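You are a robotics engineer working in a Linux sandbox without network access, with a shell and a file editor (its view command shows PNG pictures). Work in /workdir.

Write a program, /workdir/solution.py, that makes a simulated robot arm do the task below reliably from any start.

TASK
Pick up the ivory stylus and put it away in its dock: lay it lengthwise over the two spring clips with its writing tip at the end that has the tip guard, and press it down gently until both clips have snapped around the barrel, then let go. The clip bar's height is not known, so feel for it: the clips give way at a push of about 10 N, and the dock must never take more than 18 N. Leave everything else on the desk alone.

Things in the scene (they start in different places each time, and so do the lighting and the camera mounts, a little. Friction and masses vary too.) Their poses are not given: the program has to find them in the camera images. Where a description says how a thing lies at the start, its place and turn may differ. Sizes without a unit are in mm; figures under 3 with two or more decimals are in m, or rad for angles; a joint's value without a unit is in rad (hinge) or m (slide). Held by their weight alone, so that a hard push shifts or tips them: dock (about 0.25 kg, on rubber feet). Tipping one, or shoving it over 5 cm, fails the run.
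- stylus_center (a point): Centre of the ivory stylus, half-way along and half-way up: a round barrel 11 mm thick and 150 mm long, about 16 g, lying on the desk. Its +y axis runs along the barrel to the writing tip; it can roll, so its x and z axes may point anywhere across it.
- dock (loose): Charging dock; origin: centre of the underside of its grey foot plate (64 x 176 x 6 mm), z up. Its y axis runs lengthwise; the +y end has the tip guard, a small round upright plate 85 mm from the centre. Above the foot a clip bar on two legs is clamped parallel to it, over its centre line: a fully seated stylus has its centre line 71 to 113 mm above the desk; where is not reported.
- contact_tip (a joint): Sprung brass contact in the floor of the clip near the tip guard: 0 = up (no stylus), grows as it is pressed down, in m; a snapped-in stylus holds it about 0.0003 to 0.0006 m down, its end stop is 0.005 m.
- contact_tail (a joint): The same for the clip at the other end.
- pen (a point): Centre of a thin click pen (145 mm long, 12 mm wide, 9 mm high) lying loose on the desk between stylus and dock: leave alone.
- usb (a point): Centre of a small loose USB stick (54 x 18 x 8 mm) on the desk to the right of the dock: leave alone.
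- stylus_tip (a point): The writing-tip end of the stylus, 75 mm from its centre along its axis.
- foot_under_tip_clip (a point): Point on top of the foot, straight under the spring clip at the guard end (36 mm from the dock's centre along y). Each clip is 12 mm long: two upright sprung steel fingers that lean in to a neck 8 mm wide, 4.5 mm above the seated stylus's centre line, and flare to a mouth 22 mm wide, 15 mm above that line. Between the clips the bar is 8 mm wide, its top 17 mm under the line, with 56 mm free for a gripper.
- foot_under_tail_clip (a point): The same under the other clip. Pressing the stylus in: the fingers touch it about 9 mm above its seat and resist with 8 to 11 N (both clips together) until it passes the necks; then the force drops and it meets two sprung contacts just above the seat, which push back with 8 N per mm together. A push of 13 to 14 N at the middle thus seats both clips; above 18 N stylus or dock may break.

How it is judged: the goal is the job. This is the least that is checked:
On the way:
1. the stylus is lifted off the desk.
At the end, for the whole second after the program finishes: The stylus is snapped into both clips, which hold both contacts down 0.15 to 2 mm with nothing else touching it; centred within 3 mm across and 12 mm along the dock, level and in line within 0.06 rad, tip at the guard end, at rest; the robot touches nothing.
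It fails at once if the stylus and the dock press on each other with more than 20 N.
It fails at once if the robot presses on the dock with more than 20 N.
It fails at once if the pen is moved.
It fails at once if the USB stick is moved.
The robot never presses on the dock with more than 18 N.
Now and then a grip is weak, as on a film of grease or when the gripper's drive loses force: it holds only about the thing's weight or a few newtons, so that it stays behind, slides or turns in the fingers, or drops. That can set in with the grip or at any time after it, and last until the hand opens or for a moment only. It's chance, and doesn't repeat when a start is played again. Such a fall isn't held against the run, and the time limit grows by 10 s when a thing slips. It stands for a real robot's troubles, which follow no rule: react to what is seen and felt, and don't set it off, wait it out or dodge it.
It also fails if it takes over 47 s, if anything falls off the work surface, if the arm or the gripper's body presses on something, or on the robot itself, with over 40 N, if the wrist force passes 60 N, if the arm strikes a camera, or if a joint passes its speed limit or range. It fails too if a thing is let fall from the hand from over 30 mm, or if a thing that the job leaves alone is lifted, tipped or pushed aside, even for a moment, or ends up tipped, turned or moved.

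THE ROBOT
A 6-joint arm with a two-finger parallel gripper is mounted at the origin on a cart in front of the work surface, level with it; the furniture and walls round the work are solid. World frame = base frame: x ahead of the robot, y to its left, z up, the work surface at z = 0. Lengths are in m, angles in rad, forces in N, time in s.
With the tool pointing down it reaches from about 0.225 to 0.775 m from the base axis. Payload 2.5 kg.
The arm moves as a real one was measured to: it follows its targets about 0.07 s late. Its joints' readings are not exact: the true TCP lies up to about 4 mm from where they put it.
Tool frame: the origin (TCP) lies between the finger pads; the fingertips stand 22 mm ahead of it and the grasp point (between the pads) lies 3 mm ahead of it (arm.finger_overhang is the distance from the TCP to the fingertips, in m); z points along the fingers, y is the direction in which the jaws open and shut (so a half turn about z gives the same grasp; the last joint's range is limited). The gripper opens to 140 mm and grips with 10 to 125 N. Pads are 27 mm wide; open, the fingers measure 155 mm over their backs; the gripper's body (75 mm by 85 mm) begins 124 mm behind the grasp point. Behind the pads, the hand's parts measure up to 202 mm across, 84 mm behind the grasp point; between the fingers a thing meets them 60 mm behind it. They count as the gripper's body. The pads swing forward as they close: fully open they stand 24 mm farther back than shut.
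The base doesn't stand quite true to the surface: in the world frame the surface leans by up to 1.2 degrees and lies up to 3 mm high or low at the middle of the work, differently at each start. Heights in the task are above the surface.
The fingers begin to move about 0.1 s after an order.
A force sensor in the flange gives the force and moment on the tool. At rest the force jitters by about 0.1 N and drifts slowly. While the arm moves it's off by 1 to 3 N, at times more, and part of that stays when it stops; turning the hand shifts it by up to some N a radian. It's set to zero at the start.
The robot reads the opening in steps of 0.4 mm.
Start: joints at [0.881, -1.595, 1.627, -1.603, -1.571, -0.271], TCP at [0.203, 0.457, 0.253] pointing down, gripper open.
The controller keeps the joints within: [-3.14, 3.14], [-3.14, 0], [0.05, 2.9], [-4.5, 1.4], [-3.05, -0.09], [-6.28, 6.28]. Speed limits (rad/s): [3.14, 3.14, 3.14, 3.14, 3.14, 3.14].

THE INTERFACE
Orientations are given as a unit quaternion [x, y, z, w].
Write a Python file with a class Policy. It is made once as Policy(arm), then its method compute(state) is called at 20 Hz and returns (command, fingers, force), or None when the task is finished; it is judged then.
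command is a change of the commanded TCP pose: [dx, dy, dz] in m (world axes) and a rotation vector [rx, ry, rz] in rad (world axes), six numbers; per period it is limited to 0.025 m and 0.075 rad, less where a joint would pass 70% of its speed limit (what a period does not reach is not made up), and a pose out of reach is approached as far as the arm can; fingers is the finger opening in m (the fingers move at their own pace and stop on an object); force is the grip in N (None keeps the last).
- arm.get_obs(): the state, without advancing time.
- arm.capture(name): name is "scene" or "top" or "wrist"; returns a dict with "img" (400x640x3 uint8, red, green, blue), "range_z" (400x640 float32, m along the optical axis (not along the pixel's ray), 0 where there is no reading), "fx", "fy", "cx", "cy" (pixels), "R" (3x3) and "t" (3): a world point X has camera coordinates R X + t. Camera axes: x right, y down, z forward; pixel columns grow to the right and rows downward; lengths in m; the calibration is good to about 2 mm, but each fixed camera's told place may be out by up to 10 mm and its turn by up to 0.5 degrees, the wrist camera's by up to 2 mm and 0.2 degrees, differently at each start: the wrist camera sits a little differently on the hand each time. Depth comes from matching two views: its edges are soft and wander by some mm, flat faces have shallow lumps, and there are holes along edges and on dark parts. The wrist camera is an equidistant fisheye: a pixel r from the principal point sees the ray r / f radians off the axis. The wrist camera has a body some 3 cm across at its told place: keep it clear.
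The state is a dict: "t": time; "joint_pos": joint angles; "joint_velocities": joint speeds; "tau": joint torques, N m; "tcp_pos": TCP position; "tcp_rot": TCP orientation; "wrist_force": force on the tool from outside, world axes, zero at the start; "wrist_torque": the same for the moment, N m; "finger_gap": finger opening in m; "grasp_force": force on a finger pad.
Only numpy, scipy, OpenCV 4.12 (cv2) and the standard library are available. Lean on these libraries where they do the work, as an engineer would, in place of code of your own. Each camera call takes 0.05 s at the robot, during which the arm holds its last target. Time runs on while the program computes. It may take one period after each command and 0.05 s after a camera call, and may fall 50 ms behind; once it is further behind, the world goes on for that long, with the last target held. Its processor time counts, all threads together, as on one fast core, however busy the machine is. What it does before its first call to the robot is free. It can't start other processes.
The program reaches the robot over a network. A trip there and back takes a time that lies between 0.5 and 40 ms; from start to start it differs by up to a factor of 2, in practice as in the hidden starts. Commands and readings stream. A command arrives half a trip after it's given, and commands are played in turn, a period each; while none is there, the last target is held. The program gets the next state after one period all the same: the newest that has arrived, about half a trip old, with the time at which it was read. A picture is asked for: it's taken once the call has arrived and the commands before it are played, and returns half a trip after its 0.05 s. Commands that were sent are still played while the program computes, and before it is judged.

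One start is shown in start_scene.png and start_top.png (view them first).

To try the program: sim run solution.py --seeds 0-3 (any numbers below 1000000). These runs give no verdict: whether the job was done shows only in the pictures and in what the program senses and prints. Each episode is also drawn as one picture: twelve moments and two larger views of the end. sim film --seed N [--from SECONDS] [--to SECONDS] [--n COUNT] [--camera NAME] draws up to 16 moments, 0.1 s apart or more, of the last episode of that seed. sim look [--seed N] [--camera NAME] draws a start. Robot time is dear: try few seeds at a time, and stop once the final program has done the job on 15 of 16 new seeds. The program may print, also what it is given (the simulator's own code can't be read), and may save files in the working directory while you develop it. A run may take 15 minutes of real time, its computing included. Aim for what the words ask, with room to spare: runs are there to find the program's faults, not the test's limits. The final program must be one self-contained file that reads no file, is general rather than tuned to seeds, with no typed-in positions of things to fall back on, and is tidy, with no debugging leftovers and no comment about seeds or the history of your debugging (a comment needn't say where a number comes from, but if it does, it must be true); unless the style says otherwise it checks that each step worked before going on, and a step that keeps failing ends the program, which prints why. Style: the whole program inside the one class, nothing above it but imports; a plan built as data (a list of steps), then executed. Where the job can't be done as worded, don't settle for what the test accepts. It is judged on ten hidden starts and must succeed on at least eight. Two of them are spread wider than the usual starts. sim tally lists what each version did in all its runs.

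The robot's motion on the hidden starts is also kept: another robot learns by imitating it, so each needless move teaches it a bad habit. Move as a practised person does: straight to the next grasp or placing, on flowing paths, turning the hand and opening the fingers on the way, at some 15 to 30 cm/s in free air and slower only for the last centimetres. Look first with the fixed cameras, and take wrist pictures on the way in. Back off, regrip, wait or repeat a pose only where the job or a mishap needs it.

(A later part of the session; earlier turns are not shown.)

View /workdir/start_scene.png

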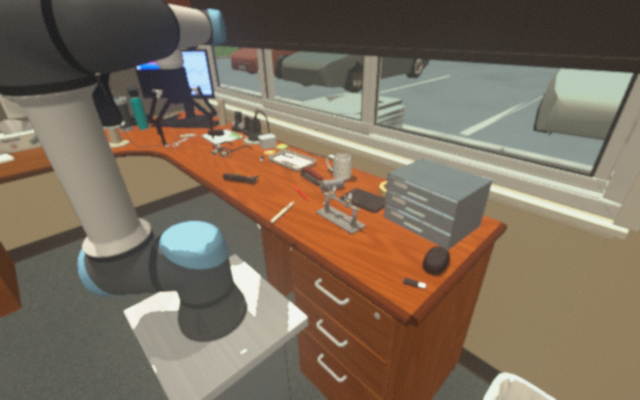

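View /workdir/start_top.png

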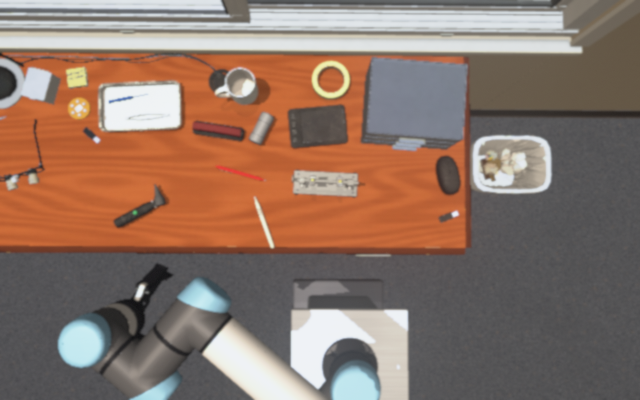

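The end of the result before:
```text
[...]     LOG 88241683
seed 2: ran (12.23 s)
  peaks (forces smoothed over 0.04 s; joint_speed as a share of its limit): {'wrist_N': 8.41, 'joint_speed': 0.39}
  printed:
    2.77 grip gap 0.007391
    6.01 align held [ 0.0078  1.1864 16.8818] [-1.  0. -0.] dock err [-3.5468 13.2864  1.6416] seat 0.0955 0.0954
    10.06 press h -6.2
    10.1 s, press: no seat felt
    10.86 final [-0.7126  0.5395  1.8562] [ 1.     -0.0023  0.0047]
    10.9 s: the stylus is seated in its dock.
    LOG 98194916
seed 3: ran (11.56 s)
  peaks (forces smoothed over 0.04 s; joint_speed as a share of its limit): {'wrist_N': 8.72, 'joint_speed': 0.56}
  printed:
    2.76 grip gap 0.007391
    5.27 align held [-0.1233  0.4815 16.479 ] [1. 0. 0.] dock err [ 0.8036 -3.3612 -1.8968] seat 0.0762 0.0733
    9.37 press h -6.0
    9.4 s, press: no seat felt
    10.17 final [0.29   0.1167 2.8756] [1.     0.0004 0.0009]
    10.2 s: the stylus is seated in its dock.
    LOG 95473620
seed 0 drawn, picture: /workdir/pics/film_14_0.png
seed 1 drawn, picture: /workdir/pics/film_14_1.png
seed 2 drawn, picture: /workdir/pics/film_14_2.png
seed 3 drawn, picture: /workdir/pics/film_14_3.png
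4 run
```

```bash
cd /workdir; cat > pr.py <<'E'
import pickle,sys,numpy as np
from scipy.spatial.transform import Rotation as Ro
np.set_printoptions(precision=2,suppress=True,linewidth=200,floatmode='fixed')
for k in sys.argv[2:]:
  log,_=pickle.load(open(f'data/run{k}.pkl','rb')); print('seed',k)
  L=[s for s in log if s['step'] in sys.argv[1].split(',')]; z=np.median([s['wrist_force'] for s in L[3:9]],0); zt=np.median([s['wrist_torque'] for s in L[3:9]],0)
  for s in L: print('%.2f %s h %.2f'%(s['t'],s['step'],s['h']*1e3),(s['wrist_force']-z)@s['axes'],(s['wrist_torque']-zt)@s['axes'],'%.1f %.1f'%(s['finger_gap']*1e3,s['grasp_force']))
E
python3 pr.py press 0 1 2 3
```

View /workdir/pics/film_14_2.png

```text
seed 0
5.35 press h 20.58 [ 0.77 -0.11  0.58] [ 0.00 -0.01 -0.00] 7.4 46.2
5.40 press h 18.70 [ 0.52  0.13 -0.81] [-0.01 -0.00 -0.00] 7.4 46.2
5.45 press h 17.45 [-0.00 -0.14  0.18] [-0.01  0.01 -0.00] 7.4 46.2
5.50 press h 16.61 [-0.06 -0.01 -0.49] [-0.01  0.00 -0.00] 7.4 46.2
5.55 press h 16.14 [ 0.20 -0.39  0.49] [ 0.00 -0.02  0.02] 7.4 46.2
5.60 press h 15.79 [-0.15  0.01 -0.04] [ 0.01 -0.00 -0.00] 7.4 46.2
5.65 press h 15.46 [0.23 0.27 0.30] [0.01 0.01 0.00] 7.4 46.2
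5.70 press h 15.13 [ 0.12  0.03 -0.11] [-0.00  0.00 -0.02] 7.4 46.2
5.75 press h 14.77 [ 0.14 -0.52  0.04] [ 0.00 -0.00  0.01] 7.4 46.2
5.80 press h 14.43 [ 0.42 -0.09 -0.14] [ 0.02 -0.00  0.01] 7.4 46.2
5.85 press h 14.07 [ 0.45 -0.25 -0.14] [ 0.02 -0.03 -0.01] 7.4 46.2
5.90 press h 13.73 [ 0.15 -0.33  0.26] [ 0.00 -0.01 -0.01] 7.4 46.2
5.95 press h 13.38 [ 0.26 -0.74 -0.04] [-0.00 -0.02  0.01] 7.4 46.2
6.00 press h 13.02 [ 0.72 -0.70  0.30] [-0.01 -0.01 -0.01] 7.4 46.2
6.05 press h 12.68 [ 0.28 -0.06  0.19] [ 0.01 -0.03  0.02] 7.4 46.2
6.10 press h 12.34 [ 1.05 -0.01 -0.00] [ 0.01 -0.02 -0.01] 7.4 46.2
6.15 press h 11.99 [ 0.60 -0.45 -0.20] [0.00 0.00 0.01] 7.4 46.2
6.20 press h 11.66 [ 0.59 -0.42  0.10] [-0.01 -0.01 -0.01] 7.4 46.2
6.25 press h 11.29 [ 0.34 -0.16 -0.09] [-0.01  0.00 -0.00] 7.4 46.2
6.30 press h 10.93 [ 0.32 -0.10 -0.08] [ 0.00 -0.01 -0.01] 7.4 46.2
6.35 press h 10.60 [ 0.72 -0.30  0.29] [ 0.00 -0.01 -0.01] 7.4 46.2
6.40 press h 10.24 [ 0.26 -0.36 -0.05] [-0.00 -0.01  0.00] 7.4 46.2
6.45 press h 9.92 [ 0.52 -0.53  0.74] [-0.13 -0.02 -0.02] 7.4 46.2
6.50 press h 9.64 [ 0.55 -1.03  1.53] [-0.31 -0.02 -0.03] 7.4 46.3
6.55 press h 9.37 [ 0.22 -1.03  3.18] [-0.32 -0.05 -0.06] 7.4 46.5
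6.60 press h 9.18 [ 0.38 -0.04  6.97] [ 0.04 -0.07 -0.04] 7.4 46.8
6.65 press h 9.01 [0.49 0.59 8.37] [ 0.22 -0.08 -0.02] 7.4 46.9
6.70 press h 8.84 [0.85 0.60 8.92] [ 0.23 -0.08 -0.02] 7.4 47.0
6.75 press h 8.66 [0.96 0.68 9.31] [ 0.25 -0.06 -0.01] 7.4 47.0
6.80 press h 8.48 [0.65 1.00 8.89] [ 0.23 -0.05 -0.02] 7.4 47.0
6.85 press h 8.36 [0.65 0.62 8.90] [ 0.26 -0.06 -0.03] 7.4 47.0
6.90 press h 8.22 [0.28 1.14 9.25] [ 0.26 -0.05 -0.02] 7.4 47.0
6.95 press h 8.07 [0.63 1.05 8.80] [ 0.23 -0.07 -0.03] 7.4 46.9
7.00 press h 7.93 [0.88 0.98 8.09] [ 0.19 -0.05 -0.01] 7.4 46.9
7.05 press h 7.79 [0.20 0.63 8.29] [ 0.20 -0.03 -0.01] 7.4 46.9
7.10 press h 7.63 [0.80 0.96 8.21] [ 0.19 -0.03 -0.01] 7.4 46.9
7.15 press h 7.47 [0.41 0.90 7.81] [ 0.18 -0.04 -0.01] 7.4 46.9
7.20 press h 7.29 [0.90 0.67 7.54] [ 0.16 -0.05 -0.02] 7.4 46.9
7.25 press h 7.12 [0.51 0.36 6.54] [ 0.08 -0.04 -0.01] 7.4 46.8
7.30 press h 6.94 [0.53 0.10 6.83] [ 0.09 -0.02 -0.03] 7.4 46.8
7.35 press h 6.75 [ 0.76 -0.12  6.79] [ 0.06 -0.01 -0.01] 7.4 46.7
7.40 press h 6.53 [ 0.23 -0.23  6.12] [ 0.01  0.00 -0.03] 7.4 46.7
7.45 press h 6.31 [ 0.18 -0.57  5.78] [-0.01 -0.02  0.01] 7.4 46.7
7.50 press h 6.09 [ 0.20 -0.75  5.30] [-0.05 -0.00  0.00] 7.4 46.6
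7.55 press h 5.86 [ 0.66 -0.58  4.93] [-0.06 -0.02 -0.01] 7.4 46.6
7.60 press h 5.62 [ 0.55 -0.76  4.30] [-0.11 -0.02 -0.02] 7.4 46.6
7.65 press h 5.37 [ 0.46 -0.94  3.78] [-0.14 -0.02 -0.03] 7.4 46.5
7.70 press h 5.10 [ 0.64 -0.89  3.01] [-0.19 -0.04 -0.01] 7.4 46.5
7.75 press h 4.82 [ 0.74 -0.89  2.38] [-0.21 -0.01 -0.02] 7.4 46.4
7.80 press h 4.52 [ 1.12 -1.34  1.93] [-0.25 -0.02 -0.02] 7.4 46.4
7.85 press h 4.21 [ 0.58 -1.37  1.48] [-0.27 -0.02 -0.03] 7.4 46.3
7.90 press h 3.90 [ 0.84 -1.17  0.91] [-0.33 -0.01 -0.03] 7.4 46.3
7.95 press h 3.56 [ 0.64 -1.38  0.33] [-0.34 -0.01 -0.03] 7.4 46.2
8.00 press h 3.19 [ 0.51 -1.26 -0.14] [-0.37 -0.00 -0.02] 7.4 46.2
8.05 press h 2.83 [ 0.99 -1.38 -0.91] [-0.33  0.01 -0.01] 7.4 46.1
8.10 press h 2.45 [ 1.18 -1.44 -0.87] [-0.31 -0.00 -0.00] 7.4 46.1
8.15 press h 2.04 [ 0.64 -0.89 -1.38] [-0.25  0.01 -0.01] 7.4 46.0
8.20 press h 1.66 [ 0.36 -1.07 -1.74] [-0.23  0.01 -0.01] 7.4 46.0
8.25 press h 1.29 [-0.07 -0.95 -0.98] [-0.24  0.01 -0.00] 7.4 46.1
8.30 press h 1.00 [ 0.38 -1.52  0.11] [-0.37 -0.02 -0.02] 7.4 46.2
8.35 press h 0.75 [-0.19 -0.65  2.73] [-0.22 -0.03 -0.03] 7.4 46.4
8.40 press h 0.52 [0.04 0.02 4.63] [-0.01 -0.04 -0.05] 7.4 46.6
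8.45 press h 0.29 [0.54 0.99 6.96] [ 0.31 -0.04 -0.01] 7.4 46.8
8.50 press h 0.08 [0.71 1.02 7.83] [ 0.48 -0.07 -0.00] 7.4 46.9
8.55 press h -0.11 [0.48 1.90 8.84] [ 0.60 -0.08 -0.01] 7.4 47.0
8.60 press h -0.26 [0.37 1.92 9.94] [ 0.72 -0.07 -0.01] 7.4 47.1
8.65 press h -0.38 [ 0.13  2.02 10.48] [ 0.79 -0.07  0.01] 7.4 47.2
8.70 press h -0.47 [ 0.50  2.26 11.28] [ 0.83 -0.07 -0.00] 7.4 47.2
8.75 press h -0.56 [ 0.47  2.41 11.59] [ 0.82 -0.08  0.01] 7.4 47.3
8.80 press h -0.63 [ 0.45  2.16 12.28] [ 0.82 -0.08 -0.01] 7.4 47.3
8.85 press h -0.67 [ 0.60  2.22 12.44] [ 0.81 -0.09 -0.01] 7.4 47.3
8.90 press h -0.73 [ 0.42  2.40 12.68] [ 0.77 -0.08 -0.00] 7.4 47.4
8.95 press h -0.76 [ 0.46  2.48 13.22] [ 0.73 -0.09 -0.01] 7.4 47.4
seed 1
5.58 press h 20.69 [-0.43 -0.41 -0.15] [ 0.01  0.00 -0.01] 7.4 46.1
5.62 press h 18.89 [ 0.18  0.21 -0.24] [0.01 0.01 0.01] 7.4 46.1
5.67 press h 17.55 [ 0.27 -0.53 -0.23] [ 0.01 -0.00  0.00] 7.4 46.1
5.72 press h 16.68 [-0.08 -0.11 -0.13] [0.01 0.00 0.00] 7.4 46.1
5.78 press h 16.19 [ 0.09 -0.03  0.14] [-0.01 -0.00 -0.01] 7.4 46.1
5.83 press h 15.84 [-0.77 -0.17  0.23] [-0.00  0.01 -0.01] 7.4 46.1
5.88 press h 15.50 [-0.41  0.14 -0.05] [ 0.02 -0.00 -0.00] 7.4 46.1
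5.92 press h 15.16 [ 0.22  0.09 -0.28] [ 0.01 -0.01  0.02] 7.4 46.1
5.97 press h 14.83 [0.20 0.51 0.04] [-0.01 -0.00  0.01] 7.4 46.1
6.03 press h 14.48 [-0.16  0.19 -0.37] [ 0.02 -0.00  0.00] 7.4 46.1
6.08 press h 14.12 [-0.24 -0.13  0.39] [-0.01 -0.00  0.00] 7.4 46.1
6.12 press h 13.77 [ 0.02 -0.32 -0.18] [0.02 0.00 0.02] 7.4 46.1
6.17 press h 13.42 [ 0.07  0.27 -0.09] [ 0.01  0.02 -0.01] 7.4 46.1
6.22 press h 13.08 [ 0.35 -0.16  0.00] [-0.01  0.01  0.01] 7.4 46.1
6.28 press h 12.72 [0.13 0.20 0.15] [0.00 0.01 0.03] 7.4 46.1
6.33 press h 12.38 [ 0.27  0.06 -0.29] [ 0.01 -0.00  0.01] 7.4 46.1
6.38 press h 12.02 [ 0.43  0.42 -0.14] [0.01 0.00 0.03] 7.4 46.1
6.42 press h 11.67 [ 0.36 -0.34  0.11] [ 0.00  0.01 -0.00] 7.4 46.1
6.47 press h 11.34 [-0.06 -0.64 -0.17] [ 0.01  0.01 -0.00] 7.4 46.1
6.53 press h 10.99 [-0.59 -0.87  0.28] [-0.13 -0.01 -0.02] 7.4 46.1
6.58 press h 10.70 [ 0.64 -0.37  2.97] [-0.03 -0.11 -0.07] 7.4 46.3
6.62 press h 10.51 [1.00 0.06 6.32] [ 0.32 -0.25 -0.03] 7.4 46.6
6.67 press h 10.32 [0.61 0.56 7.54] [ 0.36 -0.26 -0.03] 7.4 46.7
6.72 press h 10.14 [0.32 0.74 8.56] [ 0.38 -0.24 -0.01] 7.4 46.8
6.78 press h 9.95 [0.45 0.73 8.44] [ 0.39 -0.20 -0.01] 7.4 46.8
6.83 press h 9.78 [0.57 0.75 8.65] [ 0.41 -0.15 -0.01] 7.4 46.8
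6.88 press h 9.61 [0.62 0.57 8.28] [ 0.39 -0.14 -0.02] 7.4 46.8
6.92 press h 9.48 [0.43 0.41 7.98] [ 0.37 -0.10 -0.03] 7.4 46.7
6.97 press h 9.32 [0.31 0.73 8.33] [ 0.38 -0.07 -0.00] 7.4 46.8
7.03 press h 9.16 [0.21 0.58 8.18] [ 0.36 -0.06 -0.02] 7.4 46.8
7.08 press h 9.00 [-0.06  0.52  8.12] [ 0.37 -0.05 -0.03] 7.4 46.7
7.12 press h 8.83 [-0.13  0.53  8.04] [ 0.35 -0.03 -0.01] 7.4 46.7
7.17 press h 8.66 [-0.08  0.55  7.32] [ 0.33  0.00 -0.02] 7.4 46.7
7.22 press h 8.49 [-0.58  0.52  6.77] [ 0.31  0.02 -0.01] 7.4 46.6
7.28 press h 8.31 [-0.63  0.63  6.68] [0.32 0.02 0.00] 7.4 46.7
7.33 press h 8.11 [-0.44  0.67  6.66] [ 0.27  0.02 -0.01] 7.4 46.6
7.38 press h 7.90 [-0.35  0.64  6.16] [ 0.26  0.04 -0.01] 7.4 46.6
7.42 press h 7.68 [-0.50  1.01  5.62] [0.23 0.06 0.01] 7.4 46.5
7.47 press h 7.47 [-0.27  0.66  5.55] [ 0.21  0.05 -0.01] 7.4 46.5
7.53 press h 7.22 [-0.13  0.73  4.51] [0.16 0.06 0.01] 7.4 46.4
7.58 press h 7.00 [-0.45  0.37  4.29] [ 0.13  0.07 -0.00] 7.4 46.4
7.62 press h 6.72 [-0.14 -0.12  3.37] [ 0.10  0.07 -0.01] 7.4 46.3
7.67 press h 6.45 [-0.63 -0.18  3.13] [ 0.07  0.09 -0.03] 7.4 46.3
7.72 press h 6.19 [-0.62 -0.56  2.56] [ 0.02  0.08 -0.01] 7.4 46.3
7.78 press h 5.87 [-0.51 -0.64  2.32] [-0.01  0.09 -0.02] 7.4 46.2
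7.83 press h 5.55 [-0.14 -0.69  1.74] [-0.05  0.09 -0.01] 7.4 46.1
7.88 press h 5.22 [-0.60 -0.96  0.49] [-0.08  0.08 -0.01] 7.4 46.1
7.92 press h 4.88 [-0.74 -0.45  0.06] [-0.12  0.11 -0.00] 7.4 46.0
7.97 press h 4.53 [-0.93 -1.26 -0.32] [-0.15  0.08 -0.02] 7.4 46.0
8.03 press h 4.17 [-0.36 -0.99 -0.96] [-0.19  0.08 -0.02] 7.4 45.9
8.07 press h 3.79 [-0.21 -1.04 -1.05] [-0.22  0.03 -0.01] 7.4 45.9
8.12 press h 3.41 [-0.60 -1.53 -1.52] [-0.23  0.07 -0.01] 7.4 45.9
8.18 press h 3.04 [-0.10 -1.34 -1.53] [-0.23  0.04 -0.01] 7.4 45.9
8.22 press h 2.67 [-0.17 -0.88 -1.81] [-0.22  0.04 -0.02] 7.4 45.9
8.28 press h 2.34 [ 0.24 -0.06 -0.26] [-0.05 -0.07 -0.02] 7.4 46.0
8.32 press h 2.06 [ 0.44 -0.36  1.94] [ 0.00 -0.20 -0.03] 7.4 46.2
8.38 press h 1.84 [0.71 0.82 4.74] [ 0.24 -0.31 -0.03] 7.4 46.5
8.43 press h 1.63 [0.58 1.10 5.99] [ 0.31 -0.33 -0.01] 7.4 46.6
8.47 press h 1.44 [0.99 1.04 7.23] [ 0.46 -0.42  0.02] 7.4 46.7
8.53 press h 1.26 [1.37 1.42 8.42] [ 0.52 -0.46  0.01] 7.4 46.8
8.57 press h 1.08 [0.98 1.57 9.50] [ 0.51 -0.46 -0.01] 7.4 46.9
8.62 press h 0.97 [ 1.15  1.53 10.52] [ 0.63 -0.53 -0.01] 7.4 47.0
8.68 press h 0.87 [ 1.55  2.05 11.19] [ 0.67 -0.58  0.02] 7.4 47.1
8.72 press h 0.77 [ 1.76  1.88 11.62] [ 0.70 -0.61  0.00] 7.4 47.1
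8.78 press h 0.69 [ 1.85  2.19 11.85] [ 0.74 -0.65 -0.01] 7.4 47.2
8.82 press h 0.64 [ 1.82  2.26 12.73] [ 0.72 -0.67  0.01] 7.4 47.2
8.88 press h 0.58 [ 1.96  2.13 13.19] [ 0.71 -0.70  0.00] 7.4 47.2
seed 2
6.01 press h 20.11 [ 0.45  0.41 -0.17] [-0.01  0.00  0.02] 10.5 7.4
6.06 press h 18.44 [-0.06  0.31  0.18] [-0.01  0.02 -0.00] 10.5 7.4
6.11 press h 17.24 [ 0.52  0.22 -0.20] [-0.01 -0.00 -0.01] 10.5 7.4
6.16 press h 16.50 [0.55 0.27 0.12] [ 0.00 -0.00  0.02] 10.5 7.4
6.21 press h 16.08 [0.26 0.09 0.19] [0.02 0.00 0.01] 10.5 7.4
6.26 press h 15.73 [-0.02 -0.63  0.35] [-0.00  0.00 -0.01] 10.5 7.4
6.31 press h 15.40 [ 0.14 -0.11 -0.13] [-0.03  0.01 -0.00] 10.5 7.4
6.36 press h 15.07 [-0.17 -0.05 -0.30] [0.01 0.00 0.00] 10.5 7.4
6.41 press h 14.72 [-0.10 -0.03 -0.17] [-0.00 -0.01 -0.01] 10.5 7.4
6.46 press h 14.37 [0.02 0.57 0.14] [-0.02 -0.00  0.01] 10.5 7.4
6.51 press h 14.03 [-0.14  0.59  0.22] [-0.00 -0.00  0.02] 10.5 7.4
6.56 press h 13.66 [-0.08  0.20 -0.04] [-0.00  0.00  0.00] 10.5 7.4
6.61 press h 13.33 [ 0.00  0.45 -0.39] [-0.02  0.00  0.01] 10.5 7.4
6.66 press h 12.96 [-0.06  0.50  0.21] [-0.01  0.01 -0.00] 10.5 7.4
6.71 press h 12.62 [ 0.15 -0.13 -0.24] [-0.01  0.00 -0.00] 10.5 7.4
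6.76 press h 12.29 [ 0.34 -0.27 -0.24] [-0.03  0.01  0.01] 10.5 7.4
6.81 press h 11.93 [ 0.10 -0.48  0.33] [ 0.00 -0.00  0.01] 10.5 7.4
6.86 press h 11.58 [0.53 0.06 0.42] [ 0.00 -0.00  0.00] 10.5 7.4
6.91 press h 11.23 [0.49 0.31 0.18] [-0.02  0.01 -0.01] 10.5 7.4
6.96 press h 10.88 [0.81 0.25 0.45] [ 0.01 -0.00  0.01] 10.5 7.4
7.01 press h 10.57 [0.36 0.24 1.48] [ 0.06 -0.00  0.03] 10.5 7.4
7.06 press h 10.25 [0.40 0.37 1.34] [ 0.09 -0.01  0.03] 10.5 7.5
7.11 press h 9.93 [0.16 0.58 1.38] [ 0.07 -0.01  0.04] 10.5 7.4
7.16 press h 9.60 [0.18 0.90 1.26] [0.05 0.02 0.01] 10.5 7.4
7.21 press h 9.28 [0.28 0.92 1.50] [ 0.06 -0.01  0.03] 10.5 7.4
7.26 press h 8.97 [0.09 1.05 1.23] [ 0.07 -0.00  0.02] 10.5 7.4
7.31 press h 8.64 [0.36 0.89 1.58] [0.06 0.00 0.03] 10.5 7.4
7.36 press h 8.33 [0.61 1.12 1.19] [0.05 0.00 0.00] 10.5 7.4
7.41 press h 8.01 [0.66 1.11 1.47] [0.08 0.01 0.02] 10.5 7.4
7.46 press h 7.70 [0.77 0.88 1.12] [ 0.06 -0.00  0.01] 10.5 7.4
7.51 press h 7.38 [0.40 0.72 0.68] [0.05 0.00 0.02] 10.5 7.4
7.56 press h 7.06 [0.07 0.92 1.27] [ 0.06 -0.01  0.02] 10.5 7.4
7.61 press h 6.74 [0.48 0.40 1.60] [0.06 0.00 0.03] 10.5 7.4
7.66 press h 6.40 [0.32 0.42 0.98] [0.05 0.01 0.05] 10.5 7.4
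7.71 press h 6.08 [0.12 0.83 0.57] [0.05 0.02 0.02] 10.5 7.4
7.76 press h 5.76 [-0.15  0.80  0.78] [0.06 0.01 0.03] 10.5 7.4
7.81 press h 5.44 [0.17 0.79 0.60] [0.06 0.01 0.03] 10.5 7.4
7.86 press h 5.10 [-0.03  0.91  1.13] [0.06 0.01 0.04] 10.5 7.4
7.91 press h 4.77 [0.15 0.64 0.80] [ 0.05 -0.00  0.02] 10.5 7.4
7.96 press h 4.44 [-0.00  0.48  1.30] [ 0.06 -0.00  0.02] 10.5 7.4
8.01 press h 4.11 [0.19 0.26 1.33] [0.07 0.01 0.02] 10.5 7.4
8.06 press h 3.79 [0.33 0.41 1.45] [ 0.08 -0.00  0.02] 10.5 7.4
8.11 press h 3.46 [0.43 0.31 1.53] [ 0.06 -0.01  0.02] 10.5 7.4
8.16 press h 3.15 [0.46 0.55 1.28] [ 0.08 -0.01  0.02] 10.5 7.4
8.21 press h 2.82 [0.28 0.64 0.89] [ 0.05 -0.00  0.02] 10.5 7.4
8.26 press h 2.51 [0.30 0.72 0.83] [0.05 0.02 0.03] 10.5 7.4
8.31 press h 2.19 [0.51 0.72 0.69] [ 0.06 -0.00  0.03] 10.5 7.4
8.36 press h 1.86 [0.17 0.88 0.89] [ 0.07 -0.01  0.03] 10.5 7.4
8.41 press h 1.53 [0.32 0.07 1.41] [ 0.06 -0.01  0.02] 10.5 7.4
8.46 press h 1.20 [ 0.48 -0.20  0.81] [ 0.06 -0.01  0.02] 10.5 7.4
8.51 press h 0.88 [-0.07  0.27  0.71] [0.07 0.02 0.03] 10.5 7.4
8.56 press h 0.63 [0.14 1.11 4.71] [ 0.33 -0.02  0.03] 8.2 48.6
8.61 press h 0.48 [0.01 1.83 6.87] [ 0.59 -0.04  0.05] 8.2 48.8
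8.66 press h 0.29 [0.19 1.86 7.85] [ 0.58 -0.02  0.03] 8.2 48.9
8.71 press h 0.13 [0.08 1.87 8.04] [ 0.53 -0.02  0.01] 8.2 49.0
8.76 press h -0.03 [0.13 1.87 8.13] [ 0.53 -0.03  0.03] 8.2 49.0
8.81 press h -0.18 [-0.41  1.11  8.67] [ 0.50 -0.03  0.01] 8.2 49.0
8.86 press h -0.33 [0.08 1.52 8.67] [0.48 0.00 0.02] 8.2 49.0
8.91 press h -0.47 [0.24 1.32 8.31] [0.45 0.02 0.01] 8.2 48.9
8.96 press h -0.63 [0.33 1.47 8.20] [0.43 0.03 0.01] 8.2 48.9
9.01 press h -0.77 [0.21 1.40 8.08] [0.38 0.02 0.02] 8.2 48.9
9.06 press h -0.93 [0.14 1.16 7.97] [0.35 0.02 0.01] 8.2 48.9
9.11 press h -1.09 [0.37 1.38 7.66] [0.33 0.04 0.01] 8.2 48.9
9.16 press h -1.28 [-0.14  0.71  7.23] [0.28 0.03 0.03] 8.2 48.9
9.21 press h -1.46 [-0.12  0.81  6.86] [0.25 0.02 0.02] 8.2 48.8
9.26 press h -1.65 [0.27 0.77 6.58] [0.21 0.05 0.01] 8.2 48.8
9.31 press h -1.86 [0.11 0.66 6.47] [0.20 0.03 0.02] 8.2 48.8
9.36 press h -2.07 [0.08 0.44 6.35] [0.18 0.04 0.03] 8.2 48.7
9.41 press h -2.29 [0.08 0.99 5.69] [0.12 0.02 0.03] 8.2 48.7
9.46 press h -2.52 [0.19 0.57 5.88] [0.08 0.04 0.01] 8.2 48.6
9.51 press h -2.76 [-0.29  0.37  4.85] [0.05 0.03 0.04] 8.2 48.6
9.56 press h -3.00 [-0.49  0.47  4.57] [0.03 0.02 0.03] 8.2 48.5
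9.61 press h -3.27 [0.16 0.45 4.08] [-0.00  0.03  0.04] 8.2 48.5
9.66 press h -3.52 [-0.07 -0.17  3.87] [-0.03  0.03  0.03] 8.2 48.4
9.71 press h -3.80 [-0.04 -0.14  2.99] [-0.07  0.02  0.02] 8.2 48.4
9.76 press h -4.11 [-0.08  0.19  2.28] [-0.12  0.03  0.00] 8.2 48.3
9.81 press h -4.40 [0.28 0.10 1.29] [-0.18  0.03  0.01] 8.2 48.3
9.86 press h -4.73 [ 0.24 -0.45  0.64] [-0.21  0.02  0.03] 8.2 48.2
9.91 press h -5.09 [-0.34 -0.53 -0.09] [-0.26  0.01  0.03] 8.2 48.1
9.96 press h -5.43 [-0.15 -0.54 -0.82] [-0.30  0.02  0.04] 8.2 48.1
10.01 press h -5.82 [ 0.07 -0.57 -0.83] [-0.34  0.01  0.03] 8.2 48.0
seed 3
5.27 press h 20.51 [ 0.04 -0.11 -0.88] [-0.01  0.02 -0.01] 10.5 9.6
5.32 press h 18.76 [-0.52 -0.10  0.48] [-0.02  0.00 -0.01] 10.5 9.6
5.37 press h 17.43 [ 0.06 -0.14  0.04] [0.01 0.01 0.00] 10.5 9.6
5.42 press h 16.61 [-0.31  0.16 -0.17] [-0.00 -0.00  0.01] 10.5 9.6
5.47 press h 16.13 [0.04 0.06 0.02] [-0.00  0.00  0.00] 10.5 9.6
5.52 press h 15.80 [ 0.42 -0.06 -0.02] [-0.01 -0.01  0.01] 10.5 9.6
5.57 press h 15.46 [ 0.10 -0.14  0.10] [ 0.00 -0.01 -0.01] 10.5 9.6
5.62 press h 15.12 [-0.06 -0.32 -0.32] [ 0.00  0.01 -0.00] 10.5 9.6
5.67 press h 14.76 [-0.08  0.04  0.43] [ 0.00  0.02 -0.01] 10.5 9.6
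5.72 press h 14.43 [ 0.15 -0.27  0.40] [-0.03  0.00 -0.02] 10.5 9.6
5.77 press h 14.07 [ 0.19 -0.07  0.58] [-0.01 -0.00 -0.00] 10.5 9.6
5.82 press h 13.73 [-0.11 -0.74  0.36] [-0.01  0.01  0.00] 10.5 9.6
5.87 press h 13.38 [ 0.08 -0.37  0.01] [-0.01  0.01 -0.01] 10.5 9.6
5.92 press h 13.05 [ 0.03  0.24 -0.31] [-0.01  0.01  0.01] 10.5 9.6
5.97 press h 12.70 [ 0.41 -0.19 -0.04] [-0.01  0.01  0.00] 10.5 9.6
6.02 press h 12.35 [ 0.50 -0.03 -0.34] [-0.01 -0.00  0.01] 10.5 9.6
6.07 press h 12.01 [0.36 0.38 0.04] [-0.00  0.01  0.01] 10.5 9.6
6.12 press h 11.67 [0.34 0.19 0.13] [-0.01 -0.00 -0.01] 10.5 9.6
6.17 press h 11.30 [0.59 0.05 0.40] [-0.00 -0.00 -0.00] 10.5 9.6
6.22 press h 10.96 [0.14 0.58 0.47] [-0.01  0.01  0.01] 10.5 9.6
6.27 press h 10.62 [0.40 0.07 0.25] [ 0.00 -0.01 -0.01] 10.5 9.6
6.32 press h 10.27 [0.30 0.01 0.27] [-0.01 -0.02 -0.00] 10.5 9.6
6.37 press h 9.92 [0.15 0.15 0.08] [ 0.01 -0.01 -0.00] 10.5 9.6
6.42 press h 9.60 [ 0.29 -0.47  0.60] [-0.17 -0.01 -0.00] 10.5 9.6
6.47 press h 9.32 [ 0.39 -0.92  1.49] [-0.29 -0.03 -0.01] 10.5 9.7
6.52 press h 9.02 [ 0.10 -0.20  1.69] [-0.26 -0.01 -0.02] 10.5 9.7
6.57 press h 8.69 [ 0.63 -0.55  1.98] [-0.26 -0.02 -0.01] 10.5 9.6
6.62 press h 8.37 [ 0.52 -0.86  2.03] [-0.25 -0.01 -0.01] 10.5 9.6
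6.67 press h 8.06 [ 0.37 -0.92  2.16] [-0.24 -0.01 -0.01] 10.5 9.6
6.72 press h 7.75 [ 0.48 -0.40  1.58] [-0.25 -0.01 -0.01] 10.5 9.6
6.77 press h 7.45 [ 0.44 -0.77  1.64] [-0.24 -0.03 -0.01] 10.5 9.6
6.82 press h 7.14 [ 0.00 -0.37  1.82] [-0.23 -0.00  0.01] 10.5 9.6
6.87 press h 6.85 [ 0.27 -0.28  1.29] [-0.21 -0.01  0.00] 10.5 9.6
6.92 press h 6.53 [ 0.17 -0.61  1.22] [-0.24 -0.01  0.01] 10.5 9.6
6.97 press h 6.22 [ 0.30 -0.35  1.38] [-0.24 -0.01 -0.01] 10.5 9.6
7.02 press h 5.90 [-0.06 -0.22  1.64] [-0.23 -0.01  0.01] 10.5 9.6
7.07 press h 5.58 [-0.38 -0.18  1.78] [-0.23 -0.01 -0.01] 10.5 9.6
7.12 press h 5.26 [-0.16 -0.49  1.25] [-0.22  0.00 -0.00] 10.5 9.6
7.17 press h 4.94 [-0.38 -0.43  1.24] [-0.26 -0.01  0.00] 10.5 9.6
7.22 press h 4.64 [-0.37 -0.82  0.86] [-0.25 -0.01 -0.01] 10.5 9.6
7.27 press h 4.31 [-0.13 -0.68  1.33] [-0.26  0.01 -0.01] 10.5 9.6
7.32 press h 4.00 [ 0.01 -0.22  0.95] [-0.24 -0.01 -0.00] 10.5 9.6
7.37 press h 3.68 [ 0.03 -0.51  1.27] [-0.25 -0.01 -0.03] 10.5 9.6
7.42 press h 3.35 [ 0.16 -0.23  0.99] [-0.25 -0.02  0.01] 10.5 9.6
7.47 press h 3.02 [ 0.13 -0.33  0.94] [-0.24 -0.01 -0.01] 10.5 9.6
7.52 press h 2.70 [-0.09 -0.58  0.67] [-0.24 -0.00 -0.02] 10.5 9.6
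7.57 press h 2.38 [-0.20 -0.71  0.72] [-0.27 -0.00 -0.01] 10.5 9.6
7.62 press h 2.06 [-0.20 -0.56  1.27] [-0.24  0.02 -0.01] 10.5 9.6
7.67 press h 1.72 [ 0.08 -0.68  1.49] [-0.26 -0.01 -0.00] 10.5 9.6
7.72 press h 1.38 [-0.23 -0.42  1.30] [-0.27 -0.01 -0.01] 10.5 9.6
7.77 press h 1.07 [ 0.06 -0.72  1.13] [-0.26  0.01 -0.00] 10.5 9.6
7.82 press h 0.74 [-0.02 -0.78  1.43] [-0.27 -0.02 -0.01] 10.5 9.6
7.87 press h 0.43 [-0.21 -0.79  1.26] [-0.25  0.00 -0.01] 10.5 9.6
7.92 press h 0.09 [-0.20 -0.51  1.14] [-0.26  0.01 -0.02] 10.5 9.6
7.97 press h -0.22 [ 0.11 -0.98  1.29] [-0.26 -0.00  0.00] 10.5 9.6
8.02 press h -0.53 [ 0.35 -0.17  5.69] [-0.17 -0.08 -0.02] 8.2 48.5
8.07 press h -0.71 [0.77 0.72 8.13] [ 0.23 -0.26 -0.00] 8.2 49.2
8.12 press h -0.87 [0.11 1.26 8.87] [ 0.33 -0.21 -0.00] 8.2 49.2
8.17 press h -1.04 [0.44 1.34 8.47] [ 0.33 -0.17 -0.00] 8.2 49.2
8.22 press h -1.20 [0.25 1.42 8.57] [ 0.35 -0.13  0.00] 8.2 49.2
8.27 press h -1.34 [0.11 1.13 8.79] [ 0.34 -0.10  0.00] 8.2 49.3
8.32 press h -1.49 [-0.23  1.47  8.78] [ 0.30 -0.08 -0.01] 8.2 49.2
8.37 press h -1.63 [-0.25  1.33  8.59] [ 0.30 -0.06 -0.01] 8.2 49.2
8.42 press h -1.77 [-0.25  1.21  8.32] [ 0.27 -0.04 -0.01] 8.2 49.2
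8.47 press h -1.91 [-0.23  1.10  8.44] [ 0.26 -0.02 -0.00] 8.2 49.2
8.52 press h -2.07 [0.04 0.90 8.29] [ 0.25 -0.01 -0.01] 8.2 49.2
8.57 press h -2.23 [-0.04  0.87  7.43] [ 0.18  0.01 -0.00] 8.2 49.1
8.62 press h -2.39 [0.36 1.06 7.17] [ 0.16  0.02 -0.00] 8.2 49.1
8.67 press h -2.55 [-0.02  0.66  7.67] [ 0.16  0.01 -0.01] 8.2 49.1
8.72 press h -2.74 [0.33 0.99 6.95] [0.12 0.04 0.00] 8.2 49.0
8.77 press h -2.94 [0.23 0.57 6.69] [0.09 0.04 0.01] 8.2 49.0
8.82 press h -3.12 [0.14 0.29 6.17] [ 0.07  0.06 -0.01] 8.2 49.0
8.87 press h -3.34 [0.09 0.56 5.57] [ 0.05  0.04 -0.00] 8.2 49.0
8.92 press h -3.56 [0.15 0.40 5.39] [-0.02  0.06 -0.00] 8.2 48.9
8.97 press h -3.78 [ 0.01 -0.12  4.95] [-0.04  0.03 -0.00] 8.2 48.9
9.02 press h -4.03 [-0.03 -0.25  4.26] [-0.06  0.05  0.02] 8.2 48.8
9.07 press h -4.29 [ 0.60 -0.33  3.73] [-0.12  0.05  0.00] 8.2 48.8
9.12 press h -4.54 [-0.04 -0.50  3.45] [-0.15  0.04 -0.01] 8.2 48.7
9.17 press h -4.81 [ 0.11 -0.32  3.32] [-0.17  0.03 -0.01] 8.2 48.7
9.22 press h -5.11 [0.14 0.08 2.61] [-0.21  0.04 -0.00] 8.2 48.6
9.27 press h -5.41 [-0.05 -0.10  2.01] [-0.27  0.05 -0.01] 8.2 48.6
9.32 press h -5.71 [-0.20 -0.36  1.09] [-0.30  0.05 -0.01] 8.2 48.5
```

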